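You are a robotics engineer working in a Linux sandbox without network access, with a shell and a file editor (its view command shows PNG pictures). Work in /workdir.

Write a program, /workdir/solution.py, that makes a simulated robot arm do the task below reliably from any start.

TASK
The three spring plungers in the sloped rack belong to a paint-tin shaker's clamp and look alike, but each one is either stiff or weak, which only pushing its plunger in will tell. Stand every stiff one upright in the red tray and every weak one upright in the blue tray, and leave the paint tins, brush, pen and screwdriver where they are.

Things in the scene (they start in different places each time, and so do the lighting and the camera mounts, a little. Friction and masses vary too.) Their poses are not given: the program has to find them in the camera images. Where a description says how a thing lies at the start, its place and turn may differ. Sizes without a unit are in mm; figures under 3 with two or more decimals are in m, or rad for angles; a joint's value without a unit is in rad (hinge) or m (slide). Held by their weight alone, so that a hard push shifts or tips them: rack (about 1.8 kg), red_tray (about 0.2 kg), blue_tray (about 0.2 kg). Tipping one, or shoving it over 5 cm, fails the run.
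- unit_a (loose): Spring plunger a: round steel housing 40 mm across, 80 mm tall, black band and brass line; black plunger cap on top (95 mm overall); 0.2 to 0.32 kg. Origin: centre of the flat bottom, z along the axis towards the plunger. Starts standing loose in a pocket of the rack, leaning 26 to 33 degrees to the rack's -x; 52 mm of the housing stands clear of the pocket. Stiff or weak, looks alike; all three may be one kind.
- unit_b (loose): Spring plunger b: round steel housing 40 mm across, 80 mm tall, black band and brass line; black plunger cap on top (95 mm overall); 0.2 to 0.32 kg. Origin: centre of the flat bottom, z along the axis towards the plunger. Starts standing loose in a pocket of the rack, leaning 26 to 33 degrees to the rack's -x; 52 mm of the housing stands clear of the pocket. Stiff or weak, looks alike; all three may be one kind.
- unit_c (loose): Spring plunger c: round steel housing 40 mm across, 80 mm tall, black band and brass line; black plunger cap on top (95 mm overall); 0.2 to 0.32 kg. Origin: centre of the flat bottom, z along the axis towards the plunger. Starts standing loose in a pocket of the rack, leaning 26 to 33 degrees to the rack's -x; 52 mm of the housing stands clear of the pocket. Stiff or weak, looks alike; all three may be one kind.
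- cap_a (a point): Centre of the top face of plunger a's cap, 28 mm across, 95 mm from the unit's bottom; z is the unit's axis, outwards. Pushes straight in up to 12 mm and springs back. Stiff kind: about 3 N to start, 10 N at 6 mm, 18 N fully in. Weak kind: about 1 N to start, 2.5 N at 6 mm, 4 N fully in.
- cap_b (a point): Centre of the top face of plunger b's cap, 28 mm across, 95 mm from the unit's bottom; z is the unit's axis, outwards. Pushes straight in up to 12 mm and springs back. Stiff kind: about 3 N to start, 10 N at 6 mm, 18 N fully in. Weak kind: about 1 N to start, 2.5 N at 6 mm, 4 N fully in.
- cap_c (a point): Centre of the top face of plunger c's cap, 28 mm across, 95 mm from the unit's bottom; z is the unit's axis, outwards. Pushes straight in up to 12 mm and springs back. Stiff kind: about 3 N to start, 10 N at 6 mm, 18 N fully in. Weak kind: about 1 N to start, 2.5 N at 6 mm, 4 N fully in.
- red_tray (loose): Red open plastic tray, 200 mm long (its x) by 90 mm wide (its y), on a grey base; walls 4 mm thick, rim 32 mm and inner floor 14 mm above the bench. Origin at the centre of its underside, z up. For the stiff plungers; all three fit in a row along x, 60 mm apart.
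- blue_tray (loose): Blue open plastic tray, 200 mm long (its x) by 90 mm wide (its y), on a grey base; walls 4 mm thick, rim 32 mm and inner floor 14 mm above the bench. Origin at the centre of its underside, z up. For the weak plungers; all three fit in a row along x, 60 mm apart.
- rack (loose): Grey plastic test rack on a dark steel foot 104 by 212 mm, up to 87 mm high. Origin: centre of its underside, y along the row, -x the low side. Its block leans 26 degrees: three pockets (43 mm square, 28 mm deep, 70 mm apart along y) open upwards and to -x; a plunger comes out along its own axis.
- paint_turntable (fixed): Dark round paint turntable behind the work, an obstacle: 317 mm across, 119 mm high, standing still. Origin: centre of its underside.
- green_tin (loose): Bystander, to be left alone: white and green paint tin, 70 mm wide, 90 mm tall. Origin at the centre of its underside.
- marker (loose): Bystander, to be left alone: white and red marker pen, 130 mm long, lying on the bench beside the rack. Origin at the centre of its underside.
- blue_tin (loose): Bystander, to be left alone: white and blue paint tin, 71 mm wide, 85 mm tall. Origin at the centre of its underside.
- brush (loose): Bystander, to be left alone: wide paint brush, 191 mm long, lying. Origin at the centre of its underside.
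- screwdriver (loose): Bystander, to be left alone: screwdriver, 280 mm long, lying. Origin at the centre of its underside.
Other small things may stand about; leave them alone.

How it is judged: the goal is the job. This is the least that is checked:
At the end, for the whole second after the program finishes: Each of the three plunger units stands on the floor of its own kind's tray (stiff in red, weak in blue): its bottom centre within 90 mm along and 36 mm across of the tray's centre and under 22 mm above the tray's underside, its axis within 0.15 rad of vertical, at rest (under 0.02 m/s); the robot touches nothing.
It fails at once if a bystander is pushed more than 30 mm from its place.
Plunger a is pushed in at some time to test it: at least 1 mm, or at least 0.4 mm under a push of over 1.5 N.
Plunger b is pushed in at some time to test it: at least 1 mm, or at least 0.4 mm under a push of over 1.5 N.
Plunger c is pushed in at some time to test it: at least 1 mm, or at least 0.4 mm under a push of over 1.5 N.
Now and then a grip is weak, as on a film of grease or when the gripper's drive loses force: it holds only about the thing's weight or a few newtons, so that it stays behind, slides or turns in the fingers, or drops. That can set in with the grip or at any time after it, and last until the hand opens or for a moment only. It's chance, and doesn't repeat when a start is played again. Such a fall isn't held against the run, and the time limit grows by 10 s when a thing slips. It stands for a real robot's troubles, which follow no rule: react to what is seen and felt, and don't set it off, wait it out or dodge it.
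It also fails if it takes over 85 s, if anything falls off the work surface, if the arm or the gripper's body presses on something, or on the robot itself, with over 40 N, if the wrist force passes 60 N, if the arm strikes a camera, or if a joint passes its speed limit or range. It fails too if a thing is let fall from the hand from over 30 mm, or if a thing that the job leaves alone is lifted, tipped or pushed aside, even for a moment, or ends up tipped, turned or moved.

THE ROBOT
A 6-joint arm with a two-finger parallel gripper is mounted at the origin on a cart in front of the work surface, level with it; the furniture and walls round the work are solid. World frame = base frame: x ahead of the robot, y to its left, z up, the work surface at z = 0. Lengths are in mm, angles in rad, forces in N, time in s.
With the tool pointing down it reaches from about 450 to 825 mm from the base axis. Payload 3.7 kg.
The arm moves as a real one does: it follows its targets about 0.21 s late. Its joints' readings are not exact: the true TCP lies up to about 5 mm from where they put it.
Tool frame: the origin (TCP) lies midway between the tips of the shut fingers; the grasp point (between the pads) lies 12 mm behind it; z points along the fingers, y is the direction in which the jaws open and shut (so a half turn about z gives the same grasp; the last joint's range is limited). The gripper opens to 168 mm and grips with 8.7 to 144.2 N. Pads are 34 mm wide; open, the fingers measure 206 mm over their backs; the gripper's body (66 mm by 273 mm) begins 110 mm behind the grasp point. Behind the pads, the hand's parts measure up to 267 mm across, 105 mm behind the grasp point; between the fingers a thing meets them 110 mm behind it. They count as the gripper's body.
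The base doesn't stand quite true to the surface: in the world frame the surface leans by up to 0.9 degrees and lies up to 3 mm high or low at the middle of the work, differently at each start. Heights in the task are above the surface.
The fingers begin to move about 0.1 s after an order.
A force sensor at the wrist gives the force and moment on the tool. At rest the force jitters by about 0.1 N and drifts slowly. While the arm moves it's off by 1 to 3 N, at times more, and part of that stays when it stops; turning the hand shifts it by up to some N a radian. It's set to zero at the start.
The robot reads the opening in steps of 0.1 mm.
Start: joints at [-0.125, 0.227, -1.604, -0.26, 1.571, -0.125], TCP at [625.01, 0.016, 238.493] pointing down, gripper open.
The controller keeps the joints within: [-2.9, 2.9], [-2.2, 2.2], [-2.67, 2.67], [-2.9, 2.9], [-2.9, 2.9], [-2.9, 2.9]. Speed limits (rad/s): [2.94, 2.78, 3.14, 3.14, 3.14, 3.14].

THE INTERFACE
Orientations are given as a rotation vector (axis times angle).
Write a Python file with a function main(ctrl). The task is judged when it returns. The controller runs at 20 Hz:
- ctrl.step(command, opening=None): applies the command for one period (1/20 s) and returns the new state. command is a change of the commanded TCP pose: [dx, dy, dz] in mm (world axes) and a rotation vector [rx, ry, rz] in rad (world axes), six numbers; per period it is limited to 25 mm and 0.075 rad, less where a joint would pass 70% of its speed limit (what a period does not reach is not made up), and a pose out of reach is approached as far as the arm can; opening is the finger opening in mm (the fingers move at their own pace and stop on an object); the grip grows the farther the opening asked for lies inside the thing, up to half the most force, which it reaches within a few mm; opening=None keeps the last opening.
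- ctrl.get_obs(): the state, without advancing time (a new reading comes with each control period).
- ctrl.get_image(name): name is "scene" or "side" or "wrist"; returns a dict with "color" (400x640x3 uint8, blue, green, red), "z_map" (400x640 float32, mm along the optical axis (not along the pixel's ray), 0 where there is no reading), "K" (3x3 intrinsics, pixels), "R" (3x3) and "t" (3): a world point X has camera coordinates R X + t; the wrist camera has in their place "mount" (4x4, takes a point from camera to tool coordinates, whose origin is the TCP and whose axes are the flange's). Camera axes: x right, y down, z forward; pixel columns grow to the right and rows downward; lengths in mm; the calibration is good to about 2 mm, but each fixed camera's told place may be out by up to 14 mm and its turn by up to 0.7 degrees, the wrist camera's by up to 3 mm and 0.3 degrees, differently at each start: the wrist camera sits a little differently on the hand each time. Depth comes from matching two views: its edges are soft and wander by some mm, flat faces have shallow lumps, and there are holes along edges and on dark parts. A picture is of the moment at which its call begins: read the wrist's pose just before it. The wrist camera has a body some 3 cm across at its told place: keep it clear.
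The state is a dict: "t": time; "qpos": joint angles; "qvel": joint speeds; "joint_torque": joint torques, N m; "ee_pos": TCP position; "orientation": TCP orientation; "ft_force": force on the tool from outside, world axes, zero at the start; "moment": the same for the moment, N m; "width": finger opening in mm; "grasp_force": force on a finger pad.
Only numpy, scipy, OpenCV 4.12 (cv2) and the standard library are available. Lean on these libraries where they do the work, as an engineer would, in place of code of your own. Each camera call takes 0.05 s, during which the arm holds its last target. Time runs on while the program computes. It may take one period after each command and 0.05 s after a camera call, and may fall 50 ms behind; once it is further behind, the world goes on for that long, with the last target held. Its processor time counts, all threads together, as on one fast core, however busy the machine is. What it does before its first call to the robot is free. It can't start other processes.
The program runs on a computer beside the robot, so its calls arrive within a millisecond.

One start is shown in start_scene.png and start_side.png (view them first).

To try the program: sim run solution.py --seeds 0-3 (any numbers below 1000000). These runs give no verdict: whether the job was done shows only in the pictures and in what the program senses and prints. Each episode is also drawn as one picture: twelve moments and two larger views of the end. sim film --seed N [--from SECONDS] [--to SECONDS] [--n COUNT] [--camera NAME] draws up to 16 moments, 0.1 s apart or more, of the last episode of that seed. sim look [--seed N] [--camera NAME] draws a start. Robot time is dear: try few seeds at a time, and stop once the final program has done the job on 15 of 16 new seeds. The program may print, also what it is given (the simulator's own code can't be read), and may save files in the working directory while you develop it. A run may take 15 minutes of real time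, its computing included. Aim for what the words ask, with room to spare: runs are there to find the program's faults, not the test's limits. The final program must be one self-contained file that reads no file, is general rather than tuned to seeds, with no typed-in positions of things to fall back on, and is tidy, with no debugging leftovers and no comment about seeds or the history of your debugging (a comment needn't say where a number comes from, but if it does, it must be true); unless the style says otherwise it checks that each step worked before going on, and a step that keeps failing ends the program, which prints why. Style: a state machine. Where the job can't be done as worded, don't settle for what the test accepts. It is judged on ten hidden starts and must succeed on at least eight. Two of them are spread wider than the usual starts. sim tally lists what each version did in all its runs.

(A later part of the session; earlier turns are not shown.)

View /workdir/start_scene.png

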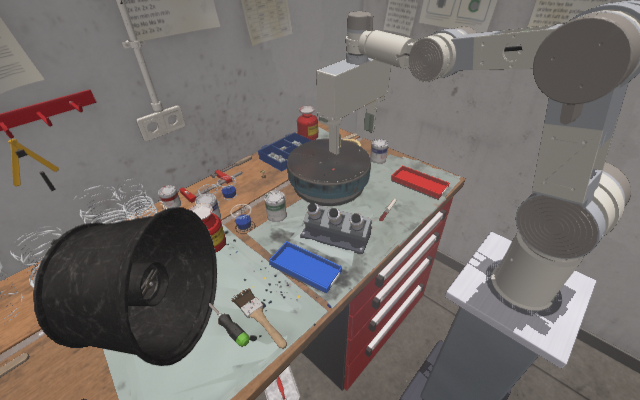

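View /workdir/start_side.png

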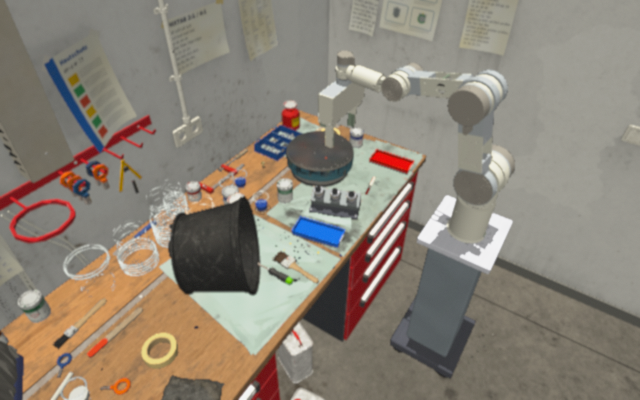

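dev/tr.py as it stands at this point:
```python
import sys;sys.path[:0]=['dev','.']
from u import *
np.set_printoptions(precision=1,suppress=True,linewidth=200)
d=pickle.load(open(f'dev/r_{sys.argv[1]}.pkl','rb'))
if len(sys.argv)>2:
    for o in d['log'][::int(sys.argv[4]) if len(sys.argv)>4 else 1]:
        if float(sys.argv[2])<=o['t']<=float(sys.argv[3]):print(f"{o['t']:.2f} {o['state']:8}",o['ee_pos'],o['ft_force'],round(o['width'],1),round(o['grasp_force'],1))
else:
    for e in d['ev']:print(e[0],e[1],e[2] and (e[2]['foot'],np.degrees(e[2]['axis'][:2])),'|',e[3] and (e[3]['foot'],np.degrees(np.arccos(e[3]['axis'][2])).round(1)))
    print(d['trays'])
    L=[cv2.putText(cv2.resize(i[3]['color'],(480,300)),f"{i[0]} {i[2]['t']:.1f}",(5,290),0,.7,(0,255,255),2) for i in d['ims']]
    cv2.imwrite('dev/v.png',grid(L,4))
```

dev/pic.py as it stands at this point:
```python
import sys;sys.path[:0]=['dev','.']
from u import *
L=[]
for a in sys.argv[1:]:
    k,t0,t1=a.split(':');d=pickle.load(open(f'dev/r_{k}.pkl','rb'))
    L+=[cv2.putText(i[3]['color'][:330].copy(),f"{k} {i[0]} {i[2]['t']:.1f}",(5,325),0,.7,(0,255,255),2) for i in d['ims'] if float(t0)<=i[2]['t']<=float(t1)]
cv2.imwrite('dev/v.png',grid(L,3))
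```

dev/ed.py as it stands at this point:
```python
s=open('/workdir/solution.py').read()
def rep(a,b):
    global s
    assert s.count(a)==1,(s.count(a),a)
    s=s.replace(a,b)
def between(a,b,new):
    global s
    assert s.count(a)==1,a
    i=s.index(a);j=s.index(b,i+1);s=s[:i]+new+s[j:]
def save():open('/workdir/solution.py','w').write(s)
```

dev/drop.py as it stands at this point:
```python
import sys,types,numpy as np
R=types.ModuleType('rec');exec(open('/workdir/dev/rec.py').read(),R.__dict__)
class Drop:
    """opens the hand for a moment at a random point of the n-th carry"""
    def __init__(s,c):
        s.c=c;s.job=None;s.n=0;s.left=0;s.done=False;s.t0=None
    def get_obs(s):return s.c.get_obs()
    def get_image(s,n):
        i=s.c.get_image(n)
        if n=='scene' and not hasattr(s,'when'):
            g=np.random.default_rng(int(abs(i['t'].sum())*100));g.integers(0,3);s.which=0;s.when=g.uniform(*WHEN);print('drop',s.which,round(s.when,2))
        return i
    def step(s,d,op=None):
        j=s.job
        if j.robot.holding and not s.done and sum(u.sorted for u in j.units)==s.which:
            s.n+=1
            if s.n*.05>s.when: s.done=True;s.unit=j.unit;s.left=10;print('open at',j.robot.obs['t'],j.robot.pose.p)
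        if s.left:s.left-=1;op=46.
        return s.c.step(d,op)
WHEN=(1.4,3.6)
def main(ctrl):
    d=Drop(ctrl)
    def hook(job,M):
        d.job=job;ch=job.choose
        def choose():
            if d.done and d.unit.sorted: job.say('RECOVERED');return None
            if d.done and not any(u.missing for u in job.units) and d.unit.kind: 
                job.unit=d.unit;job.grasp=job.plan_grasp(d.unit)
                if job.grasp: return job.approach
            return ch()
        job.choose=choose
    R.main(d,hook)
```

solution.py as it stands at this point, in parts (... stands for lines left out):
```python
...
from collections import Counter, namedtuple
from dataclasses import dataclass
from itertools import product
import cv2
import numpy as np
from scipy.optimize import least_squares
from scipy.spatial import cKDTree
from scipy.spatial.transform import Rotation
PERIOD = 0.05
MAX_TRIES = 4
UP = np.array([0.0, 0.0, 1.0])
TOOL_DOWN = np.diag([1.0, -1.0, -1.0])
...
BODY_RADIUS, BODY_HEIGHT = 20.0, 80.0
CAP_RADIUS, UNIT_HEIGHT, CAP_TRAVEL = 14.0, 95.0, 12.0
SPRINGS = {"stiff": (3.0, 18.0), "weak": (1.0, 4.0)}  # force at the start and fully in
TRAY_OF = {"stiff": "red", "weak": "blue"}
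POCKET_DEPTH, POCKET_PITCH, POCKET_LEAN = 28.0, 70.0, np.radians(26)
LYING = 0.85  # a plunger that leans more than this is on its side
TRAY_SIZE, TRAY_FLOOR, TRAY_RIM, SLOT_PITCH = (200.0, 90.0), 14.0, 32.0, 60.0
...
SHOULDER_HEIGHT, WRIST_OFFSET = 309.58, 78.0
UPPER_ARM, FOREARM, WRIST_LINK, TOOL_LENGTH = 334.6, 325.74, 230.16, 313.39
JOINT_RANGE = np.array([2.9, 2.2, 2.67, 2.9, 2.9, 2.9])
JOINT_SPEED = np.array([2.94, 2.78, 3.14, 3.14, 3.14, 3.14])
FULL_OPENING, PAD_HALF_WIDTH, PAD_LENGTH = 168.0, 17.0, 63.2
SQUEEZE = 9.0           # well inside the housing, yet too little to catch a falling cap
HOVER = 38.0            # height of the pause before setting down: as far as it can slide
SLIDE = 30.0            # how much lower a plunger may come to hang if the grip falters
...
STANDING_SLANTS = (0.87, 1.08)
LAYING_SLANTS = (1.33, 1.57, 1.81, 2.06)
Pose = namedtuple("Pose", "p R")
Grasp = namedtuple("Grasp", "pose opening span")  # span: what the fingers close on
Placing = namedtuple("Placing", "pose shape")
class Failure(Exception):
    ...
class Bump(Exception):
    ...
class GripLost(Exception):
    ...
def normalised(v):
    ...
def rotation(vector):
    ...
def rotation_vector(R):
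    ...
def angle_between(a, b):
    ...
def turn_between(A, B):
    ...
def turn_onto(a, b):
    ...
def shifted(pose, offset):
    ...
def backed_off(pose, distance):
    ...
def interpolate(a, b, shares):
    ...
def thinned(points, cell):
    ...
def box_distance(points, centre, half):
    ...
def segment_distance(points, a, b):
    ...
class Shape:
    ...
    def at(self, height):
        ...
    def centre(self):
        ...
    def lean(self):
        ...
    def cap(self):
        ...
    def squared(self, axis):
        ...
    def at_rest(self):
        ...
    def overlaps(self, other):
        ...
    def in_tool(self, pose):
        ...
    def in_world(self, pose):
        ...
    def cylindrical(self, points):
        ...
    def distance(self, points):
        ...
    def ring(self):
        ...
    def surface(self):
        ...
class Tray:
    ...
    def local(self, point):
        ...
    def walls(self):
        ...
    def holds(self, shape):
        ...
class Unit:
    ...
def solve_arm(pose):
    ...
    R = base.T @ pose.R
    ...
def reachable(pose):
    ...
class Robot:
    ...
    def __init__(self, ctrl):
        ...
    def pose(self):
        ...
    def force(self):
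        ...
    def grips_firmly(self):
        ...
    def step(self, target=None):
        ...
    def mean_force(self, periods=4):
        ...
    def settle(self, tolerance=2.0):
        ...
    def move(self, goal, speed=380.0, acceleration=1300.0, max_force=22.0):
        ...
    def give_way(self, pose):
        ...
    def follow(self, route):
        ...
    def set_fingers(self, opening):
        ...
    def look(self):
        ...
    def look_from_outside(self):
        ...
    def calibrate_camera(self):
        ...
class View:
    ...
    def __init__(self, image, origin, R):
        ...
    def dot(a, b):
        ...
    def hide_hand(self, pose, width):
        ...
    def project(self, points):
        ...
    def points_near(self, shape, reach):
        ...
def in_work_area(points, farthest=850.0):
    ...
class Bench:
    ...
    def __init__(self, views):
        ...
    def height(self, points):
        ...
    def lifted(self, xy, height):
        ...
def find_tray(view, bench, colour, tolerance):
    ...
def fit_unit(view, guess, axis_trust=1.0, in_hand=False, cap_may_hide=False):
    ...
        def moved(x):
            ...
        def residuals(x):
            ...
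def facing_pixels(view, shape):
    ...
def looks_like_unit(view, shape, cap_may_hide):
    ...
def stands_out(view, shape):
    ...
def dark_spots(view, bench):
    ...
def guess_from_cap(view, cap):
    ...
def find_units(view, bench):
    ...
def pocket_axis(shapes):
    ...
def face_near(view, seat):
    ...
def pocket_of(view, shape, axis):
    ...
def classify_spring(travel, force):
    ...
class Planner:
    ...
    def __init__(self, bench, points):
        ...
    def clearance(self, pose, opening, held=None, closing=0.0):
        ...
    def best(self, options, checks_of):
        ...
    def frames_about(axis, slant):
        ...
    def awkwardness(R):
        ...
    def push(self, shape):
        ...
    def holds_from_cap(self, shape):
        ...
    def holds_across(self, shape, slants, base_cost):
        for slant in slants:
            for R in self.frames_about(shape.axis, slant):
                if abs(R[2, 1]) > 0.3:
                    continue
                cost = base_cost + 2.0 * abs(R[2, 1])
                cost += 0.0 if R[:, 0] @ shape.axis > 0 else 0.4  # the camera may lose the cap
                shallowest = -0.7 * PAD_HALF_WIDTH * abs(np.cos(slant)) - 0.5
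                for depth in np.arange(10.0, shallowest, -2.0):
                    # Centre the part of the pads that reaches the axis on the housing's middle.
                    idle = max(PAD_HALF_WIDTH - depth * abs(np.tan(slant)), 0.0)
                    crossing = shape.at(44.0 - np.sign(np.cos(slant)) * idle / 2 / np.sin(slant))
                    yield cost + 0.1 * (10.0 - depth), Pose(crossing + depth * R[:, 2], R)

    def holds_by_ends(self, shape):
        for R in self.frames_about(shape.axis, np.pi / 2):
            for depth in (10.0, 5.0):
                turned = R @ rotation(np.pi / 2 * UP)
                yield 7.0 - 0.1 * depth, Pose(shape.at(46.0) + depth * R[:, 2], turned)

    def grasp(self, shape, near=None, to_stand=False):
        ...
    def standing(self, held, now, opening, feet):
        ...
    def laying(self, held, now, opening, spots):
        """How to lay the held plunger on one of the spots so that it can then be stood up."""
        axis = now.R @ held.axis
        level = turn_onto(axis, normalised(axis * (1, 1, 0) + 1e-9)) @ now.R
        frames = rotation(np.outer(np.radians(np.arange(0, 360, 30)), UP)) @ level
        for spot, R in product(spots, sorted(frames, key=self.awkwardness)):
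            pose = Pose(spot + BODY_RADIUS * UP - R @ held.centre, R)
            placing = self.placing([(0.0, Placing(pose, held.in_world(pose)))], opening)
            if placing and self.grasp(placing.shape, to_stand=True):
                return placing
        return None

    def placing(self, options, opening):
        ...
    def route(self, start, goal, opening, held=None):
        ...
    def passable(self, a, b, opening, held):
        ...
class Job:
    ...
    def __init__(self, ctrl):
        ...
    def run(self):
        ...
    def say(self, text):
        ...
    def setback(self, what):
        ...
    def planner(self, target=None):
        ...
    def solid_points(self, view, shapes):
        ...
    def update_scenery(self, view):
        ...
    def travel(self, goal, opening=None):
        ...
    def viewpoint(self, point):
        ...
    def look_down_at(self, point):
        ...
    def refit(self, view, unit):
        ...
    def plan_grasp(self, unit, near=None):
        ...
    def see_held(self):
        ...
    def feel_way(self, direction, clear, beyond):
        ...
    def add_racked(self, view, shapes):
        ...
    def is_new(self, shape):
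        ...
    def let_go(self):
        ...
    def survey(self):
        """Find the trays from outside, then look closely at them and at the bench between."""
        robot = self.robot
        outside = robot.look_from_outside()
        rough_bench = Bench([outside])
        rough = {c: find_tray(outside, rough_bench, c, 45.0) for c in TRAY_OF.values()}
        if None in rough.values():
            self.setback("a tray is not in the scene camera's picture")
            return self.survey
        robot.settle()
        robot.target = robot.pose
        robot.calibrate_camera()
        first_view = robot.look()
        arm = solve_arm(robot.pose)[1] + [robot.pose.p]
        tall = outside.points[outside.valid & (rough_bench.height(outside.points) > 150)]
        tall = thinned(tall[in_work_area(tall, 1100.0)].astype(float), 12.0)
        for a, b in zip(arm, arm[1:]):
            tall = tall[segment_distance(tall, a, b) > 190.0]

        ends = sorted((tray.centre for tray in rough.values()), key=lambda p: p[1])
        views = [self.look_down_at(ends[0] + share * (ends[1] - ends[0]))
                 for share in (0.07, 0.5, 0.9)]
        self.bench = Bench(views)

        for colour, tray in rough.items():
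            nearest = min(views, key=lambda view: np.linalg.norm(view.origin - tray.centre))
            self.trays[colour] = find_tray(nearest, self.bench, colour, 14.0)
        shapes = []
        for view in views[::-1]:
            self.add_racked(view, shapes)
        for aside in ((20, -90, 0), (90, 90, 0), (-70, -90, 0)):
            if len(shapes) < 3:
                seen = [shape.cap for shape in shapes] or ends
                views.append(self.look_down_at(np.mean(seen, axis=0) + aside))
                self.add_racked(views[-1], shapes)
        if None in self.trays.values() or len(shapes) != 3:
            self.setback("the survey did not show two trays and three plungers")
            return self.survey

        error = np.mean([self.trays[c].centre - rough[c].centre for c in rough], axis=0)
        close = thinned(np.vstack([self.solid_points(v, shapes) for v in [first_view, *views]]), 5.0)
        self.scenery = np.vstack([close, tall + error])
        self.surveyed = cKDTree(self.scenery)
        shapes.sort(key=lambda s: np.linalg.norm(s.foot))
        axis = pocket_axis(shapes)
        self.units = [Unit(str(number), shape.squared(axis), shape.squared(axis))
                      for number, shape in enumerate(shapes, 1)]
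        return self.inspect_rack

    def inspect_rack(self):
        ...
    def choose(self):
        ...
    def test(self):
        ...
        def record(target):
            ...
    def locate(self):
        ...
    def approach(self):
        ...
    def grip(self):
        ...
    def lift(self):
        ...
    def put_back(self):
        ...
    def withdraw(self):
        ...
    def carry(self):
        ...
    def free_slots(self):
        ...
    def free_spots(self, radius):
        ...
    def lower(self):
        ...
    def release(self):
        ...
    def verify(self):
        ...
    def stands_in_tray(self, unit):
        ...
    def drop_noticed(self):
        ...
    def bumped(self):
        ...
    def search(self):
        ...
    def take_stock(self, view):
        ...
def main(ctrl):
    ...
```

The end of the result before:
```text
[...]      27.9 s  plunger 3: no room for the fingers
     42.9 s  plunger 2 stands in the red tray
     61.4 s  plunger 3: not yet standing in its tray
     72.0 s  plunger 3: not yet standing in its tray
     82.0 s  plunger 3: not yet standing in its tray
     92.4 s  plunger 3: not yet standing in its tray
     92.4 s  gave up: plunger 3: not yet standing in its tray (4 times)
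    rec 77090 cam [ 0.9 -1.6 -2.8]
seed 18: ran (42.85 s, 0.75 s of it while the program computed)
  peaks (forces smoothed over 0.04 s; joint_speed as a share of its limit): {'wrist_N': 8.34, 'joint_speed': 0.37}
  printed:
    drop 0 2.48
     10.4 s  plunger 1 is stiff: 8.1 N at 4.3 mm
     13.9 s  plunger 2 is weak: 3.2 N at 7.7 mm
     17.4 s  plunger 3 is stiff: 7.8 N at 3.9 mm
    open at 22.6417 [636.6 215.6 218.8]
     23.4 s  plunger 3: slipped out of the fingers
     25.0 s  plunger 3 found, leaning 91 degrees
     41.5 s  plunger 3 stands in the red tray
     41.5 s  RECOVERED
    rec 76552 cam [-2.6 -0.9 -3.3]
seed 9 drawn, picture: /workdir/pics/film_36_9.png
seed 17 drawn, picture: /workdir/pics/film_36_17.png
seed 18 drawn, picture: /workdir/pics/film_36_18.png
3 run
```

```bash
cd /workdir; python3 dev/tr.py 77090 | tail -42 | cut -c1-150; python3 dev/tr.py 77389 18.3 19.1 2; python3 - <<'E'
import pickle
d=pickle.load(open('dev/r_77090.pkl','rb'));print([(round(o['t'],1),round(o['grasp_force']),round(o['width'],1)) for o in d['log'][::6] if o['state'] in('lift','carry','lower')])
E
python3 dev/pic.py 77090:24:28 77090:43:75
```

View /workdir/dev/v.png

```text
carry 20.7 (array([ 2. ,  0. , 40.1]), array([-1.8, -0. ])) | (array([639.9, 188.7,  51.5]), np.float64(27.0))
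lower 22.0 (array([ 2. ,  0. , 40.1]), array([-1.8, -0. ])) | (array([639.9, 188.7,  51.5]), np.float64(27.0))
carry 22.0 (array([-1.4, -0. , 74.9]), array([-10.2,   0. ])) | (array([639.9, 188.7,  51.5]), np.float64(27.0))
drop_noticed 22.6 (array([-1.4, -0. , 74.9]), array([-10.2,   0. ])) | (array([639.9, 188.7,  51.5]), np.float64(27.0))
search 23.0 None | (array([677.1, 347.6,  60.8]), np.float64(8.8))
approach 24.7 None | (array([648.1, 374.2,  40.7]), np.float64(90.6))
approach 27.9 None | (array([570.6, 175. ,  51.9]), np.float64(28.2))
grip 34.0 None | (array([571.5, 175.6,  50.8]), np.float64(27.7))
lift 34.4 (array([-0.7, -0.4, 39.9]), array([0.1, 0. ])) | (array([571.5, 175.6,  50.8]), np.float64(27.7))
carry 35.5 (array([ 2.6,  0. , 43.6]), array([-2.7, -0. ])) | (array([571.5, 175.6,  50.8]), np.float64(27.7))
lower 39.2 (array([ 2.6,  0. , 43.6]), array([-2.7, -0. ])) | (array([571.5, 175.6,  50.8]), np.float64(27.7))
release 41.6 (array([ 1.3,  0. , 43.6]), array([-1.6,  0. ])) | (array([571.5, 175.6,  50.8]), np.float64(27.7))
verify 42.9 None | (array([ 632.2, -201.9,   15.9]), np.float64(0.0))
approach 42.9 None | (array([644.8, 375. ,  40.6]), np.float64(90.9))
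grip 50.8 None | (array([648.8, 373.5,  40.5]), np.float64(90.5))
lift 51.1 (array([35. ,  0.3,  0.9]), array([-57.3,   0. ])) | (array([648.8, 373.5,  40.5]), np.float64(90.5))
carry 52.2 (array([35. ,  0. ,  1.3]), array([-57.3,  -0. ])) | (array([648.8, 373.5,  40.5]), np.float64(90.5))
lower 57.5 (array([35. ,  0. ,  1.3]), array([-57.3,  -0. ])) | (array([648.8, 373.5,  40.5]), np.float64(90.5))
release 60.1 (array([35.1,  0. ,  1.3]), array([-57.3,  -0. ])) | (array([648.8, 373.5,  40.5]), np.float64(90.5))
verify 61.4 None | (array([515.4, -33.1,  23.1]), np.float64(90.0))
approach 61.4 None | (array([517.8, -32. ,  20.4]), np.float64(91.1))
grip 65.5 None | (array([518.9, -31.1,  20.1]), np.float64(90.9))
lift 66.0 (array([43.7, -0.5, -7. ]), array([-57.3,  -0. ])) | (array([518.9, -31.1,  20.1]), np.float64(90.9))
carry 67.2 (array([40.5,  0. , -6.8]), array([-57.3,  -0. ])) | (array([518.9, -31.1,  20.1]), np.float64(90.9))
lower 68.1 (array([40.5,  0. , -6.8]), array([-57.3,  -0. ])) | (array([518.9, -31.1,  20.1]), np.float64(90.9))
release 70.6 (array([40.6,  0. , -6.8]), array([-57.3,  -0. ])) | (array([518.9, -31.1,  20.1]), np.float64(90.9))
verify 72.0 None | (array([515.3, -33. ,  23.1]), np.float64(90.0))
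approach 72.0 None | (array([517.1, -32.3,  20.1]), np.float64(91.0))
grip 75.6 None | (array([517.7, -31.7,  20. ]), np.float64(90.9))
lift 76.0 (array([43.7, -0.5, -7. ]), array([-57.3,  -0. ])) | (array([517.7, -31.7,  20. ]), np.float64(90.9))
carry 77.2 (array([41.5, -0. , -6.7]), array([-57.3,   0. ])) | (array([517.7, -31.7,  20. ]), np.float64(90.9))
lower 78.1 (array([41.5, -0. , -6.7]), array([-57.3,   0. ])) | (array([517.7, -31.7,  20. ]), np.float64(90.9))
release 80.7 (array([41.3, -0. , -6.9]), array([-57.3,   0. ])) | (array([517.7, -31.7,  20. ]), np.float64(90.9))
verify 82.0 None | (array([515.4, -33.1,  23.1]), np.float64(90.0))
approach 82.0 None | (array([517.7, -31.3,  20.2]), np.float64(91.1))
grip 85.9 None | (array([518.9, -30. ,  20.3]), np.float64(91.2))
lift 86.3 (array([43.7, -0.5, -7. ]), array([-57.3,  -0. ])) | (array([518.9, -30. ,  20.3]), np.float64(91.2))
carry 87.5 (array([39.4, -0. , -6.5]), array([-57.3,   0. ])) | (array([518.9, -30. ,  20.3]), np.float64(91.2))
lower 88.5 (array([39.4, -0. , -6.5]), array([-57.3,   0. ])) | (array([518.9, -30. ,  20.3]), np.float64(91.2))
release 91.0 (array([39.3, -0. , -6.6]), array([-57.3,   0. ])) | (array([518.9, -30. ,  20.3]), np.float64(91.2))
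verify 92.4 None | (array([515.3, -33. ,  23.1]), np.float64(90.0))
{'red': {'centre': array([ 572.3, -198.3,   15.7]), 'along': array([ 1. , -0.1, -0. ])}, 'blue': {'centre': array([619.5, 359.4,  22.7]), 'along': arr
18.32 grip     [563.6 138.8  84.5] [-1.5  2.1  3. ] 38.5 72.1
18.43 lift     [563.6 138.8  84.5] [-1.7  2.3  3.5] 38.5 72.1
18.52 lift     [563.4 138.7  84.4] [0.7 1.4 0.7] 39.0 9.5
18.62 lift     [561.5 138.7  85.1] [-0.6  0.3 -3.4] 39.0 6.9
18.73 lift     [561.9 141.8  91.6] [-0.1  0.9 -1.5] 39.0 6.9
18.82 lift     [563.2 145.2  98.8] [-0.2  1.5 -0.1] 39.0 6.9
18.93 lift     [563.2 146.5 101.3] [ 0.   1.4 -0.5] 39.0 6.9
19.07 put_back [562.6 146.5 101.1] [ 0.4  1.  -0.2] 39.0 6.9
[(19.8, 72, 39.1), (20.1, 72, 39.1), (20.4, 72, 39.1), (20.7, 72, 39.1), (21.0, 72, 39.1), (21.3, 72, 39.1), (21.6, 72, 39.1), (21.9, 0, 42.5), (22.3, 0, 46.0), (22.6, 0, 32.8), (34.5, 19, 39.3), (34.8, 72, 38.5), (35.2, 72, 38.5), (35.5, 72, 38.5), (35.8, 72, 38.5), (36.1, 72, 38.5), (36.4, 72, 38.5), (36.7, 72, 38.5), (37.0, 72, 38.5), (37.3, 72, 38.5), (37.6, 72, 38.5), (37.9, 72, 38.5), (38.2, 72, 38.5), (38.5, 72, 38.5), (38.8, 72, 38.5), (39.1, 72, 38.5), (39.5, 72, 38.5), (39.8, 72, 38.5), (40.1, 72, 38.5), (40.4, 72, 38.5), (40.7, 72, 38.5), (41.0, 72, 38.5), (41.3, 72, 38.5), (41.6, 72, 38.5), (51.3, 72, 38.3), (51.6, 72, 38.3), (52.0, 72, 38.3), (52.2, 72, 38.3), (54.3, 72, 38.3), (54.6, 72, 38.3), (54.9, 72, 38.3), (55.2, 72, 38.3), (55.5, 72, 38.3), (55.8, 72, 38.3), (56.1, 72, 38.3), (56.4, 72, 38.3), (56.7, 72, 38.3), (57.0, 72, 38.3), (57.3, 72, 38.3), (57.6, 72, 38.3), (57.9, 72, 38.3), (58.2, 72, 38.3), (58.5, 72, 38.3), (58.8, 72, 38.3), (59.1, 72, 38.3), (59.4, 72, 38.3), (59.7, 72, 38.3), (60.0, 72, 38.3), (66.0, 72, 39.6), (66.3, 72, 39.6), (66.7, 72, 39.6), (67.0, 72, 39.6), (67.5, 72, 39.6), (67.8, 72, 39.6), (68.1, 72, 39.6), (68.4, 72, 39.6), (68.7, 72, 39.6), (69.0, 72, 39.6), (69.3, 72, 39.6), (69.6, 72, 39.6), (69.9, 72, 39.6), (70.2, 72, 39.6), (70.5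, 72, 39.6), (76.0, 72, 39.6), (76.3, 72, 39.6), (76.6, 72, 39.6), (77.0, 72, 39.6), (77.5, 72, 39.6), (77.8, 72, 39.6), (78.1, 72, 39.6), (78.4, 72, 39.6), (78.7, 72, 39.6), (79.0, 72, 39.6), (79.3, 72, 39.6), (79.6, 72, 39.6), (79.9, 72, 39.6), (80.2, 72, 39.6), (80.5, 72, 39.6), (86.6, 72, 39.6), (86.9, 72, 39.6), (87.3, 72, 39.6), (87.8, 72, 39.6), (88.1, 72, 39.6), (88.4, 72, 39.6), (88.7, 72, 39.6), (89.0, 72, 39.6), (89.3, 72, 39.6), (89.6, 72, 39.6), (89.9, 72, 39.6), (90.2, 72, 39.6), (90.5, 72, 39.6), (90.8, 72, 39.6)]
```

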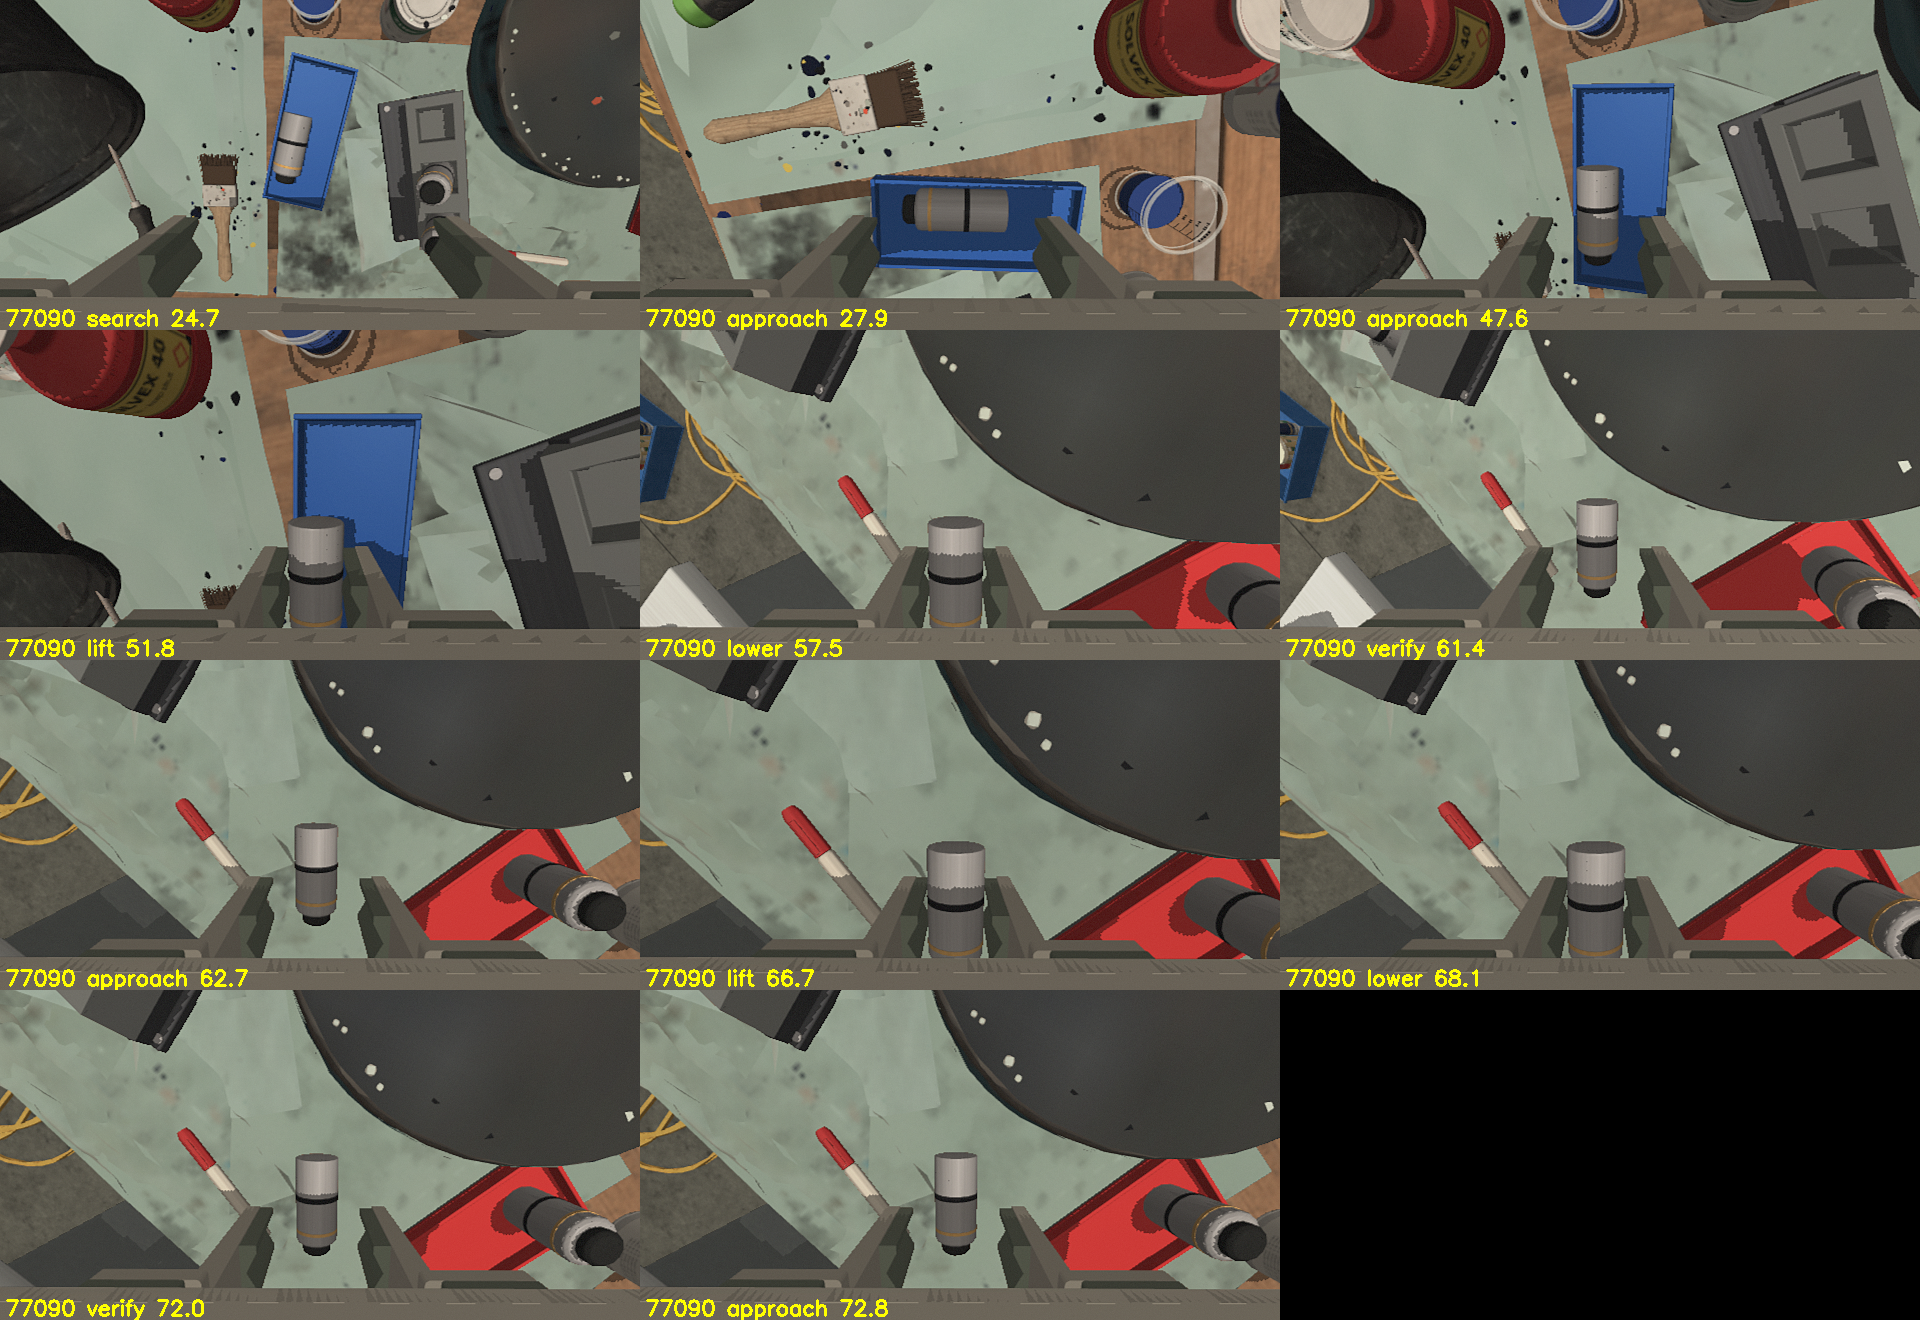

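```bash
cd /workdir; python3 - <<'E'
import sys;sys.path.insert(0,'dev')
from ed import *
rep('''            if placing and self.grasp(placing.shape, to_stand=True):
                return placing''','''            if placing is None:
                continue
            foot, axis = placing.shape.foot, placing.shape.axis
            if all(self.grasp(Shape(foot + error, axis), to_stand=True)
                   for error in ((10, 0, -3), (0, 10, -3), (0, -10, -3), (-10, 0, -3))):
                return placing''')
rep("abs(np.cos(slant)) - 0.5","abs(np.cos(slant)) - 2.5")
rep('''            for depth in (10.0, 5.0):
                turned = R @ rotation(np.pi / 2 * UP)
                yield 7.0 - 0.1 * depth, Pose(shape.at(46.0) + depth * R[:, 2], turned)''','''            turned = R @ rotation(np.pi / 2 * UP)
            for depth, aside in product((10.0, 5.0), (0.0, 5.0, -5.0)):
                yield (7.0 + 0.1 * (abs(aside) - depth),
                       Pose(shape.at(46.0) + R @ (0.0, aside, depth), turned))''')
rep("rough_bench, c, 45.0)","rough_bench, c, 90.0)")
rep('''            self.trays[colour] = find_tray(nearest, self.bench, colour, 14.0)
''','''            self.trays[colour] = find_tray(nearest, self.bench, colour, 14.0)
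            if self.trays[colour] is None:
                tray = find_tray(nearest, self.bench, colour, 90.0) or tray
                views.append(self.look_down_at(tray.centre - (20.0, 0.0, 0.0)))
                self.trays[colour] = find_tray(views[-1], self.bench, colour, 14.0)
''')
rep("tall + error]","tall + np.clip(error, -25.0, 25.0)]")
save()
E
cat > dev/ends.py <<'E'
import types
D=types.ModuleType('d');src=open('/workdir/dev/drop.py').read()
src=src.replace("d.job=job;ch=job.choose","""d.job=job;ch=job.choose
        ha=M.Planner.holds_across;rel=job.release;flag=[True]
        M.Planner.holds_across=lambda s,sh,sl,c:ha(s,sh,sl,c+(9 if flag[0] else 0))
        def release():
            flag[0]=False;return rel()
        job.release=release""")
exec(src,D.__dict__);main=D.main
E
sim run dev/ends.py --seeds 14; sim run dev/drop.py --seeds 17;  sed -n '/^class Job/,$p' solution.py; awk 'length>100{print FILENAME": "FNR}' solution.py; wc -l solution.py
```

```text
seed 14: ran (35.19 s, 0.39 s of it while the program computed)
  peaks (forces smoothed over 0.04 s; joint_speed as a share of its limit): {'wrist_N': 29.8, 'joint_speed': 0.3}
  printed:
    drop 0 2.61
      9.6 s  plunger 1 is weak: 3.4 N at 8.0 mm
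     12.8 s  plunger 2 is stiff: 7.8 N at 3.9 mm
     16.4 s  plunger 3 is weak: 3.4 N at 8.0 mm
     19.5 s  plunger 3: the grip went weak
    open at 21.5417 [619.5 252.4  87.2]
     33.8 s  plunger 3 stands in the blue tray
     33.8 s  RECOVERED
    rec 77263 cam [-2.4 -0.6 -1. ]
seed 14 drawn, picture: /workdir/pics/film_37_14.png
1 run
seed 17: ran (26.18 s, 0.68 s of it while the program computed)
  peaks (forces smoothed over 0.04 s; joint_speed as a share of its limit): {'wrist_N': 8.92, 'joint_speed': 0.29}
  printed:
    drop 0 2.14
      9.8 s  plunger 1 is stiff: 8.6 N at 5.4 mm
     13.2 s  plunger 2 is stiff: 8.5 N at 4.7 mm
     16.8 s  plunger 3 is weak: 3.3 N at 7.7 mm
    open at 21.65 [680.1 346.1 112.5]
     21.9 s  plunger 3: turned in the fingers
     22.5 s  plunger 3: slipped out of the fingers
     24.6 s  plunger 3 found, leaning 10 degrees
     24.6 s  RECOVERED
    rec 77090 cam [ 0.9 -1.6 -2.8]
seed 17 drawn, picture: /workdir/pics/film_38_17.png
1 run
class Job:
    """The state machine: each state is a method that returns the next state."""

    def __init__(self, ctrl):
        self.robot = Robot(ctrl)
        self.bench = None
        self.trays = {}
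        self.scenery = None   # points of everything on the bench but the plungers
        self.surveyed = None  # the same as first seen, for nearest-point queries
        self.units = []
        self.unit = None      # the one being worked on
        self.grasp = None
        self.held = None      # its shape in the tool frame while it is in the hand
        self.placing = None
        self.setbacks = Counter()

    def run(self):
        state = self.survey
        while state is not None:
            try:
                state = state()
            except GripLost:
                state = self.drop_noticed
            except Bump:
                state = self.bumped

    # -- helpers

    def say(self, text):
        print(f"{self.robot.obs['t']:5.1f} s  {text}")

    def setback(self, what):
        """Note that a step failed; give up if it keeps failing."""
        text = f"plunger {self.unit.name}: {what}" if self.unit else what
        self.say(text)
        self.setbacks[text] += 1
        if self.setbacks[text] >= MAX_TRIES:
            raise Failure(f"{text} ({MAX_TRIES} times)")

    def planner(self, target=None):
        """A planner for which everything but the target plunger is an obstacle."""
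        others = [u.shape.surface()[0] for u in self.units if u is not target and not u.missing]
        walls = [tray.walls() for tray in self.trays.values()]
        return Planner(self.bench, np.vstack([self.scenery, *walls, *others]))

    def solid_points(self, view, shapes):
        """What stands on the bench in the view, apart from the given plungers."""
        sure = cv2.erode((view.valid | (view.depth == 0)).astype(np.uint8), None) > 0
        points = view.points[sure & view.valid & (self.bench.height(view.points) > 8)]
        points = thinned(points[in_work_area(points, 1000.0)].astype(float), 4.0)
        for shape in shapes:
            exposed = (shape.lean < LYING) & (shape.cylindrical(points)[0] > POCKET_DEPTH + 10)
            points = points[shape.distance(points) > np.where(exposed, 16.0, 6.0)]
        return points

    def update_scenery(self, view):
        """Add what the view shows, and forget what it sees through or a plunger now fills."""
        shapes = [unit.shape for unit in self.units]
        rows, columns, depth, inside = view.project(self.scenery)
        gone = inside & view.valid[rows, columns] & (view.depth[rows, columns] > depth + 8.0)
        for shape in shapes:
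            gone |= shape.distance(self.scenery) < 3.0
        self.scenery = thinned(np.vstack([self.solid_points(view, shapes), self.scenery[~gone]]), 4.0)

    def travel(self, goal, opening=None):
        robot = self.robot
        widest = max(robot.obs["width"], opening or 0.0)
        planner = self.planner(self.unit if self.held else None)
        route = planner.route(robot.target, goal, widest, self.held)
        if route is None:
            raise Failure("no safe route for the hand")
        robot.move(route[0])
        if opening is not None:
            robot.opening = opening
        robot.follow(route[1:])

    def viewpoint(self, point):
        """A pose, tool down, from which the wrist camera sees the bench round point."""
        xy = point[:2] - (35.0, 0.0)
        span = np.linalg.norm(xy)
        return Pose(np.r_[xy * np.clip(span, 430.0, 720.0) / span, 270.0], TOOL_DOWN)

    def look_down_at(self, point):
        self.robot.move(self.viewpoint(point))
        self.robot.settle()
        return self.robot.look()

    def refit(self, view, unit):
        """Update a plunger's place from the view; False if it isn't seen where it was."""
        supported = unit.pocket is not None or unit.shape.lean < 0.01
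        shape = fit_unit(view, unit.shape, axis_trust=4.0 if supported else 1.0,
                         cap_may_hide=unit.shape.lean > LYING and not unit.missing)
        if shape is None:
            return False
        if unit.pocket:
            unit.pocket = pocket_of(view, shape, unit.pocket.axis)
            shape = shape.squared(normalised(shape.cap - unit.pocket.at(POCKET_DEPTH)))
        unit.shape = shape.at_rest()
        return True

    def plan_grasp(self, unit, near=None):
        return self.planner(unit).grasp(unit.pocket or unit.shape, near)

    def see_held(self):
        """The plunger's shape in the tool frame, or None if it is not seen in the hand."""
        view, pose = self.robot.look(), self.robot.pose
        for slide, turn in product((0.0, 14.0, 28.0), (0.0, 0.35, -0.35)):
            guess = Shape(self.held.at(-slide), self.held.axis).in_world(
                Pose(np.zeros(3), rotation((0.0, turn, 0.0))))
            shape = fit_unit(view, guess.in_world(pose), in_hand=True)
            if shape is not None:
                shape = shape.in_tool(pose)
                by_ends = abs(self.held.axis[1]) > 0.7
                between_pads = np.array([1.0, 1.0 if by_ends else 0.0, 1.0])
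                return Shape(shape.foot * between_pads, normalised(shape.axis * between_pads))
        return None

    def feel_way(self, direction, clear, beyond):
        """Advance slowly over the stretch that should be clear, then creep on until something
        is felt. Returns whether it was."""
        robot = self.robot
        rest, done = robot.mean_force(3), 0.0
        while done < clear + beyond:
            stride = 1.3 if done < clear - 2.0 else 0.55
            robot.step(shifted(robot.target, stride * direction))
            done += stride
            if (rest - robot.force) @ direction > 4.5:
                robot.step(Pose(robot.pose.p, robot.target.R))
                return True
        return False

    def add_racked(self, view, shapes):
        """Extend shapes by the leaning plungers that the view adds."""
        if len(shapes) < 3:
            shapes += [shape for shape in find_units(view, self.bench)
                       if abs(shape.lean - POCKET_LEAN) < 0.25 and self.bench.height(shape.cap) > 110
                       and stands_out(view, shape)
                       and not any(shape.overlaps(known) for known in shapes)]

    def is_new(self, shape):
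        """False if the shape's upper side was already there, as part of the scenery."""
        points, normals, _ = shape.surface()
        return np.mean(self.surveyed.query(points[normals[:, 2] > 0.3])[0] < 7.0) < 0.3

    def let_go(self):
        self.robot.holding, self.held = False, None
        self.robot.set_fingers(self.grasp.opening)

    # -- states

    def survey(self):
        """Find the trays from outside, then look closely at them and at the bench between."""
        robot = self.robot
        outside = robot.look_from_outside()
        rough_bench = Bench([outside])
        rough = {c: find_tray(outside, rough_bench, c, 90.0) for c in TRAY_OF.values()}
        if None in rough.values():
            self.setback("a tray is not in the scene camera's picture")
            return self.survey
        robot.settle()
        robot.target = robot.pose
        robot.calibrate_camera()
        first_view = robot.look()
        arm = solve_arm(robot.pose)[1] + [robot.pose.p]
        tall = outside.points[outside.valid & (rough_bench.height(outside.points) > 150)]
        tall = thinned(tall[in_work_area(tall, 1100.0)].astype(float), 12.0)
        for a, b in zip(arm, arm[1:]):
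            tall = tall[segment_distance(tall, a, b) > 190.0]

        ends = sorted((tray.centre for tray in rough.values()), key=lambda p: p[1])
        views = [self.look_down_at(ends[0] + share * (ends[1] - ends[0]))
                 for share in (0.07, 0.5, 0.9)]
        self.bench = Bench(views)

        for colour, tray in rough.items():
            nearest = min(views, key=lambda view: np.linalg.norm(view.origin - tray.centre))
            self.trays[colour] = find_tray(nearest, self.bench, colour, 14.0)
            if self.trays[colour] is None:
                tray = find_tray(nearest, self.bench, colour, 90.0) or tray
                views.append(self.look_down_at(tray.centre - (20.0, 0.0, 0.0)))
                self.trays[colour] = find_tray(views[-1], self.bench, colour, 14.0)
        shapes = []
        for view in views[::-1]:
            self.add_racked(view, shapes)
        for aside in ((20, -90, 0), (90, 90, 0), (-70, -90, 0)):
            if len(shapes) < 3:
                seen = [shape.cap for shape in shapes] or ends
                views.append(self.look_down_at(np.mean(seen, axis=0) + aside))
                self.add_racked(views[-1], shapes)
        if None in self.trays.values() or len(shapes) != 3:
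            self.setback("the survey did not show two trays and three plungers")
            return self.survey

        error = np.mean([self.trays[c].centre - rough[c].centre for c in rough], axis=0)
        close = thinned(np.vstack([self.solid_points(v, shapes) for v in [first_view, *views]]), 5.0)
        self.scenery = np.vstack([close, tall + np.clip(error, -25.0, 25.0)])
        self.surveyed = cKDTree(self.scenery)
        shapes.sort(key=lambda s: np.linalg.norm(s.foot))
        axis = pocket_axis(shapes)
        self.units = [Unit(str(number), shape.squared(axis), shape.squared(axis))
                      for number, shape in enumerate(shapes, 1)]
        return self.inspect_rack

    def inspect_rack(self):
        """Measure the plungers from close by, with the hand tilted as it will be to work."""
        touch = self.planner(self.units[0]).push(self.units[0].pocket)
        if touch is None:
            raise Failure("the rack is out of reach")
        self.travel(backed_off(touch, 45.0), opening=70.0)
        self.robot.settle(1.2)
        view = self.robot.look()
        if sum(self.refit(view, unit) for unit in self.units) < 3:
            self.say("not every plunger shows from close by")
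        axis = pocket_axis([unit.pocket for unit in self.units])
        for unit in self.units:
            unit.pocket = unit.pocket.squared(axis)
        return self.choose

    def choose(self):
        """Test whatever can be tested, then move the nearest plunger that can be gripped."""
        if any(unit.missing for unit in self.units):
            return self.search
        waiting = sorted((unit for unit in self.units if not unit.sorted),
                         key=lambda unit: np.linalg.norm(unit.shape.centre - self.robot.pose.p))
        if not waiting:
            self.say("done: all three plungers stand in their trays")
            return None
        for self.unit in waiting:
            if self.unit.kind is None and self.unit.shape.lean < LYING:
                return self.test
        for self.unit in waiting:
            self.grasp = self.plan_grasp(self.unit)
            if self.grasp is not None:
                return self.approach
        self.setback("no room for the fingers")
        self.unit.missing = True
        return self.search

    def test(self):
        """Push the cap with the shut fingers and compare force and travel with both springs."""
        robot, unit = self.robot, self.unit
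        touch = self.planner(unit).push(unit.shape)
        if touch is None:
            raise Failure(f"the cap of plunger {unit.name} is out of reach")
        inward = touch.R[:, 2]
        robot.opening = 0.0
        self.travel(backed_off(touch, 20.0))
        robot.set_fingers(0.0)
        robot.move(backed_off(touch, 6.0))
        robot.settle(1.2)
        rest = robot.mean_force()
        travel, force = [], []

        def record(target):
            robot.step(target)
            travel.append((robot.pose.p - touch.p) @ inward)
            force.append((rest - robot.force) @ inward)

        for depth in np.arange(-5.3, 9.0, 0.7):
            record(backed_off(touch, -depth))
            if force[-1] > 6.5:
                break
        stop = backed_off(touch, -min(travel[-1] + 1.5, depth)) if force[-1] > 6.5 else None
        for _ in range(8):
            record(stop)
        robot.move(backed_off(touch, 20.0), max_force=40.0)
        unit.kind = classify_spring(np.array(travel), np.array(force))
        if unit.kind is None:
            self.setback("the push gave no clear answer")
            return self.locate
        self.say(f"plunger {unit.name} is {unit.kind}: {force[-1]:.1f} N at {travel[-1]:.1f} mm")
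        return self.choose

    def locate(self):
        """Open the hand where it is and measure the plunger's place again."""
        self.robot.set_fingers(70.0)
        self.robot.settle(1.2)
        self.unit.missing = not self.refit(self.robot.look(), self.unit)
        return self.choose

    def approach(self):
        """Hover over the plunger, measure it once more, and put the open fingers round it."""
        robot, unit = self.robot, self.unit
        first = self.grasp
        self.travel(backed_off(first.pose, 78.0), opening=first.opening)
        robot.set_fingers(first.opening)
        robot.settle(1.2)
        view = robot.look()
        if not self.refit(view, unit):
            self.setback("not where it was last seen")
            unit.missing = True
            return self.search
        if unit.pocket is None:
            self.update_scenery(view)
        self.grasp = self.plan_grasp(unit, near=first.pose.R)
        if self.grasp is None:
            self.setback("no room for the fingers")
            return self.choose
        pose, opening, _ = self.grasp
        self.travel(backed_off(pose, 70.0), opening=opening)
        robot.set_fingers(opening)
        careful = 0.0 if unit.pocket else 24.0
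        robot.move(backed_off(pose, careful), speed=130.0, max_force=12.0)
        robot.settle(1.5)
        if careful and self.feel_way(pose.R[:, 2], careful, 0.0):
            if np.linalg.norm(robot.target.p - pose.p) > 9.0:
                self.setback("the fingers met something on the way in")
                return self.withdraw
            self.grasp = self.grasp._replace(pose=robot.target)
        return self.grip

    def grip(self):
        robot, span = self.robot, self.grasp.span
        width = robot.set_fingers(span - SQUEEZE)
        for _ in range(2):
            if width > span + 1.0 and self.unit.pocket is None:  # a tray's wall is caught as well
                robot.set_fingers(self.grasp.opening)
                robot.move(shifted(robot.target, 2.0 * UP))
                robot.settle(1.2)
                self.grasp = self.grasp._replace(pose=robot.target)
                width = robot.set_fingers(span - SQUEEZE)
        if not span - 5.0 < width <= span + 1.0:
            self.setback("the fingers did not close on it alone")
            return self.withdraw
        robot.holding = True
        self.held = (self.unit.pocket or self.unit.shape).in_tool(robot.pose)
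        return self.lift

    def lift(self):
        """Raise the plunger a little, see that it came along, then draw it clear."""
        robot, unit = self.robot, self.unit
        way = (unit.pocket or unit.shape).axis if unit.shape.lean < LYING else UP
        robot.move(shifted(self.grasp.pose, 19.0 * way), speed=110.0, max_force=30.0)
        robot.settle(2.5)
        seen = self.see_held()
        if seen is None or np.linalg.norm(seen.centre - self.held.centre) > 6.0:
            self.setback("slid in the fingers when lifted")
            return self.put_back
        self.held = seen
        if robot.grips_firmly:
            robot.move(shifted(self.grasp.pose, (POCKET_DEPTH + HOVER + 4.0) * way), speed=200.0)
        if not robot.grips_firmly:
            self.setback("the grip went weak")
            return self.put_back
        unit.pocket = None
        return self.carry

    def put_back(self):
        """Lower a badly held plunger to where it came from, to grip it afresh."""
        robot = self.robot
        way = self.grasp.pose.p - robot.target.p
        if np.linalg.norm(way) > 1.0:
            self.feel_way(normalised(way), np.linalg.norm(way), 0.0)
        robot.settle()
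        return self.withdraw

    def withdraw(self):
        self.let_go()
        self.robot.move(backed_off(self.robot.target, 70.0), max_force=40.0)
        return self.locate

    def carry(self):
        """Bring the plunger upright over a free place in its tray or, if this grasp does not
        allow that, over a bare place on the bench where it can be gripped afresh."""
        planner = self.planner(self.unit)
        hand = (self.held, self.robot.target, self.grasp.opening)
        self.placing = (planner.standing(*hand, self.free_slots())
                        or planner.standing(*hand, self.free_spots(50.0))
                        or planner.laying(*hand, self.free_spots(62.0)))
        if self.placing is None:
            self.setback("found no place to set it down")
            return self.put_back
        self.travel(shifted(self.placing.pose, HOVER * UP))
        self.robot.settle(2.5)
        return self.lower

    def free_slots(self):
        """Free places in the plunger's tray: the regular three, far end first, then others."""
        if self.unit.kind is None:
            return []
        tray = self.trays[TRAY_OF[self.unit.kind]]
        others = [unit.shape for unit in self.units if unit is not self.unit]
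        slots = [self.bench.lifted((tray.centre + k * SLOT_PITCH * tray.along)[:2], TRAY_FLOOR)
                 for k in (1, 0, -1, 1.15, -1.15, 0.7, -0.7, 0.35, -0.35)]
        return [slot for slot in slots
                if all(s.distance((slot + 20 * UP)[None])[0] > BODY_RADIUS + 8 for s in others)]

    def free_spots(self, radius):
        """Bare places of that radius on the bench between the trays, the nearest first."""
        ends = [tray.centre[:2] for tray in self.trays.values()]
        spots = np.array([ends[0] + share * (ends[1] - ends[0]) + (forward, 0.0)
                          for share in np.linspace(0, 1, 31) for forward in range(-120, 161, 20)])
        room = cKDTree(self.planner(self.unit).points[:, :2]).query(spots)[0]
        spots = spots[(room > radius) & (spots[:, 0] > self.bench.front + radius + 20.0)]
        spots = thinned(np.array([self.bench.lifted(xy, 0.0) for xy in spots]).reshape(-1, 3), 40.0)
        return spots[np.argsort(np.linalg.norm(spots - self.robot.target.p, axis=1))][:10]

    def lower(self):
        """Check how the plunger sits in the hand, then lower it until it is felt to rest."""
        robot, goal = self.robot, self.placing.shape.centre
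        seen = self.see_held()
        if seen is None:
            self.say(f"plunger {self.unit.name} is felt but not seen in the hand")
        else:
            turned = angle_between(seen.axis, self.held.axis) > 0.1
            self.held = seen
            if turned:
                self.setback("turned in the fingers")
                return self.carry
        way = goal - self.held.in_world(robot.target).centre
        robot.move(shifted(robot.target, way * (1, 1, 0)))
        if self.feel_way(-UP, -way[2] - 2.0, 11.0):
            return self.release
        # A weak grip lets the plunger ride up in the fingers without much force.
        self.held = self.see_held() or self.held
        if self.held.in_world(robot.pose).centre[2] > goal[2] - 5.0:
            return self.release
        self.setback("did not touch down")
        return self.lower

    def release(self):
        robot, unit = self.robot, self.unit
        unit.shape = self.placing.shape
        self.let_go()
        robot.move(backed_off(robot.target, 80.0), speed=250.0)
        robot.settle()
        return self.verify

    def verify(self):
        """See that the plunger stands in its tray, and that its neighbours in view still do."""
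        view = self.robot.look()
        for unit in self.units:
            in_view = facing_pixels(view, unit.shape)[2].sum() > 40
            if unit is self.unit or (unit.sorted and in_view):
                unit.missing = not self.refit(view, unit)
                unit.sorted = self.stands_in_tray(unit)
        if self.unit.sorted:
            self.say(f"plunger {self.unit.name} stands in the {TRAY_OF[self.unit.kind]} tray")
        else:
            self.setback("not yet standing in its tray")
        return self.choose

    def stands_in_tray(self, unit):
        return (unit.kind is not None and not unit.missing
                and self.trays[TRAY_OF[unit.kind]].holds(unit.shape))

    def drop_noticed(self):
        """Open the hand, back away, and look for the plunger where it was let go."""
        robot, unit = self.robot, self.unit
        self.setback("slipped out of the fingers")
        if unit.pocket is None:
            unit.shape = self.held.in_world(robot.pose)
        self.let_go()
        if unit.pocket:
            robot.move(backed_off(self.grasp.pose, 78.0), max_force=40.0)
            return self.locate
        unit.missing = True
        return self.search

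    def bumped(self):
        if self.unit is None:
            raise Failure("the hand met something during the survey")
        self.setback("the hand met resistance")
        if self.held is None:
            self.robot.move(backed_off(self.robot.target, 60.0), max_force=45.0)
            self.unit.missing = True
            return self.search
        return self.put_back if self.unit.pocket else self.carry

    def search(self):
        """Look for the missing plungers, first round where one was last, then farther off."""
        robot = self.robot
        last = next(unit.shape.centre for unit in self.units if unit.missing)
        ends = [tray.centre for tray in self.trays.values()]
        middle = np.mean(ends, axis=0)
        stops = [np.r_[min(last[0], middle[0]), last[1:]]]
        stops.append(stops[0] + (-70.0, 130.0 * np.sign(middle[1] - last[1]), 0.0))
        stops += sorted((ends[0] + share * (ends[1] - ends[0]) + (forward, 0, 0)
                         for share in (0.05, 0.5, 0.95) for forward in (-60, 140)),
                        key=lambda p: np.linalg.norm(p - last))
        for stop in stops:
            robot.move(shifted(robot.target, max(190.0 - robot.target.p[2], 0) * UP))
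            self.travel(self.viewpoint(stop), opening=FULL_OPENING)
            robot.settle()
            self.take_stock(robot.look())
            if not any(unit.missing for unit in self.units):
                return self.choose
        self.setback("not found on the bench")
        return self.search

    def take_stock(self, view):
        """Bring trays, plungers and scenery up to date with a view taken after a mishap."""
        for colour, tray in self.trays.items():
            if np.linalg.norm((view.origin - tray.centre)[:2]) < 170.0:
                self.trays[colour] = find_tray(view, self.bench, colour, 9.0) or tray
        for unit in self.units:
            error = facing_pixels(view, unit.shape)[0]
            if self.refit(view, unit):
                unit.missing = False
            elif len(error) > 40 and np.mean(error > 8.0) > 0.5:
                unit.missing = True
        known = [unit.shape for unit in self.units if not unit.missing]
        missing = [unit for unit in self.units if unit.missing]
        mixed_up = len({unit.kind for unit in missing}) > 1
        for shape in find_units(view, self.bench) if missing else []:
            if missing and self.is_new(shape) and not any(shape.overlaps(s) for s in known):
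                unit = missing.pop()
                unit.shape, unit.pocket, unit.missing = shape.at_rest(), None, False
                self.say(f"plunger {unit.name} found, leaning {np.degrees(shape.lean):.0f} degrees")
        for unit in self.units:
            if mixed_up and not any(unit.shape is s for s in known):
                unit.kind = None
            unit.sorted = self.stands_in_tray(unit)
        if not missing:
            self.update_scenery(view)


def main(ctrl):
    job = Job(ctrl)
    try:
        job.run()
    except Failure as reason:
        job.say(f"gave up: {reason}")
solution.py: 576
solution.py: 789
solution.py: 916
solution.py: 989
solution.py: 1048
1376 solution.py
```

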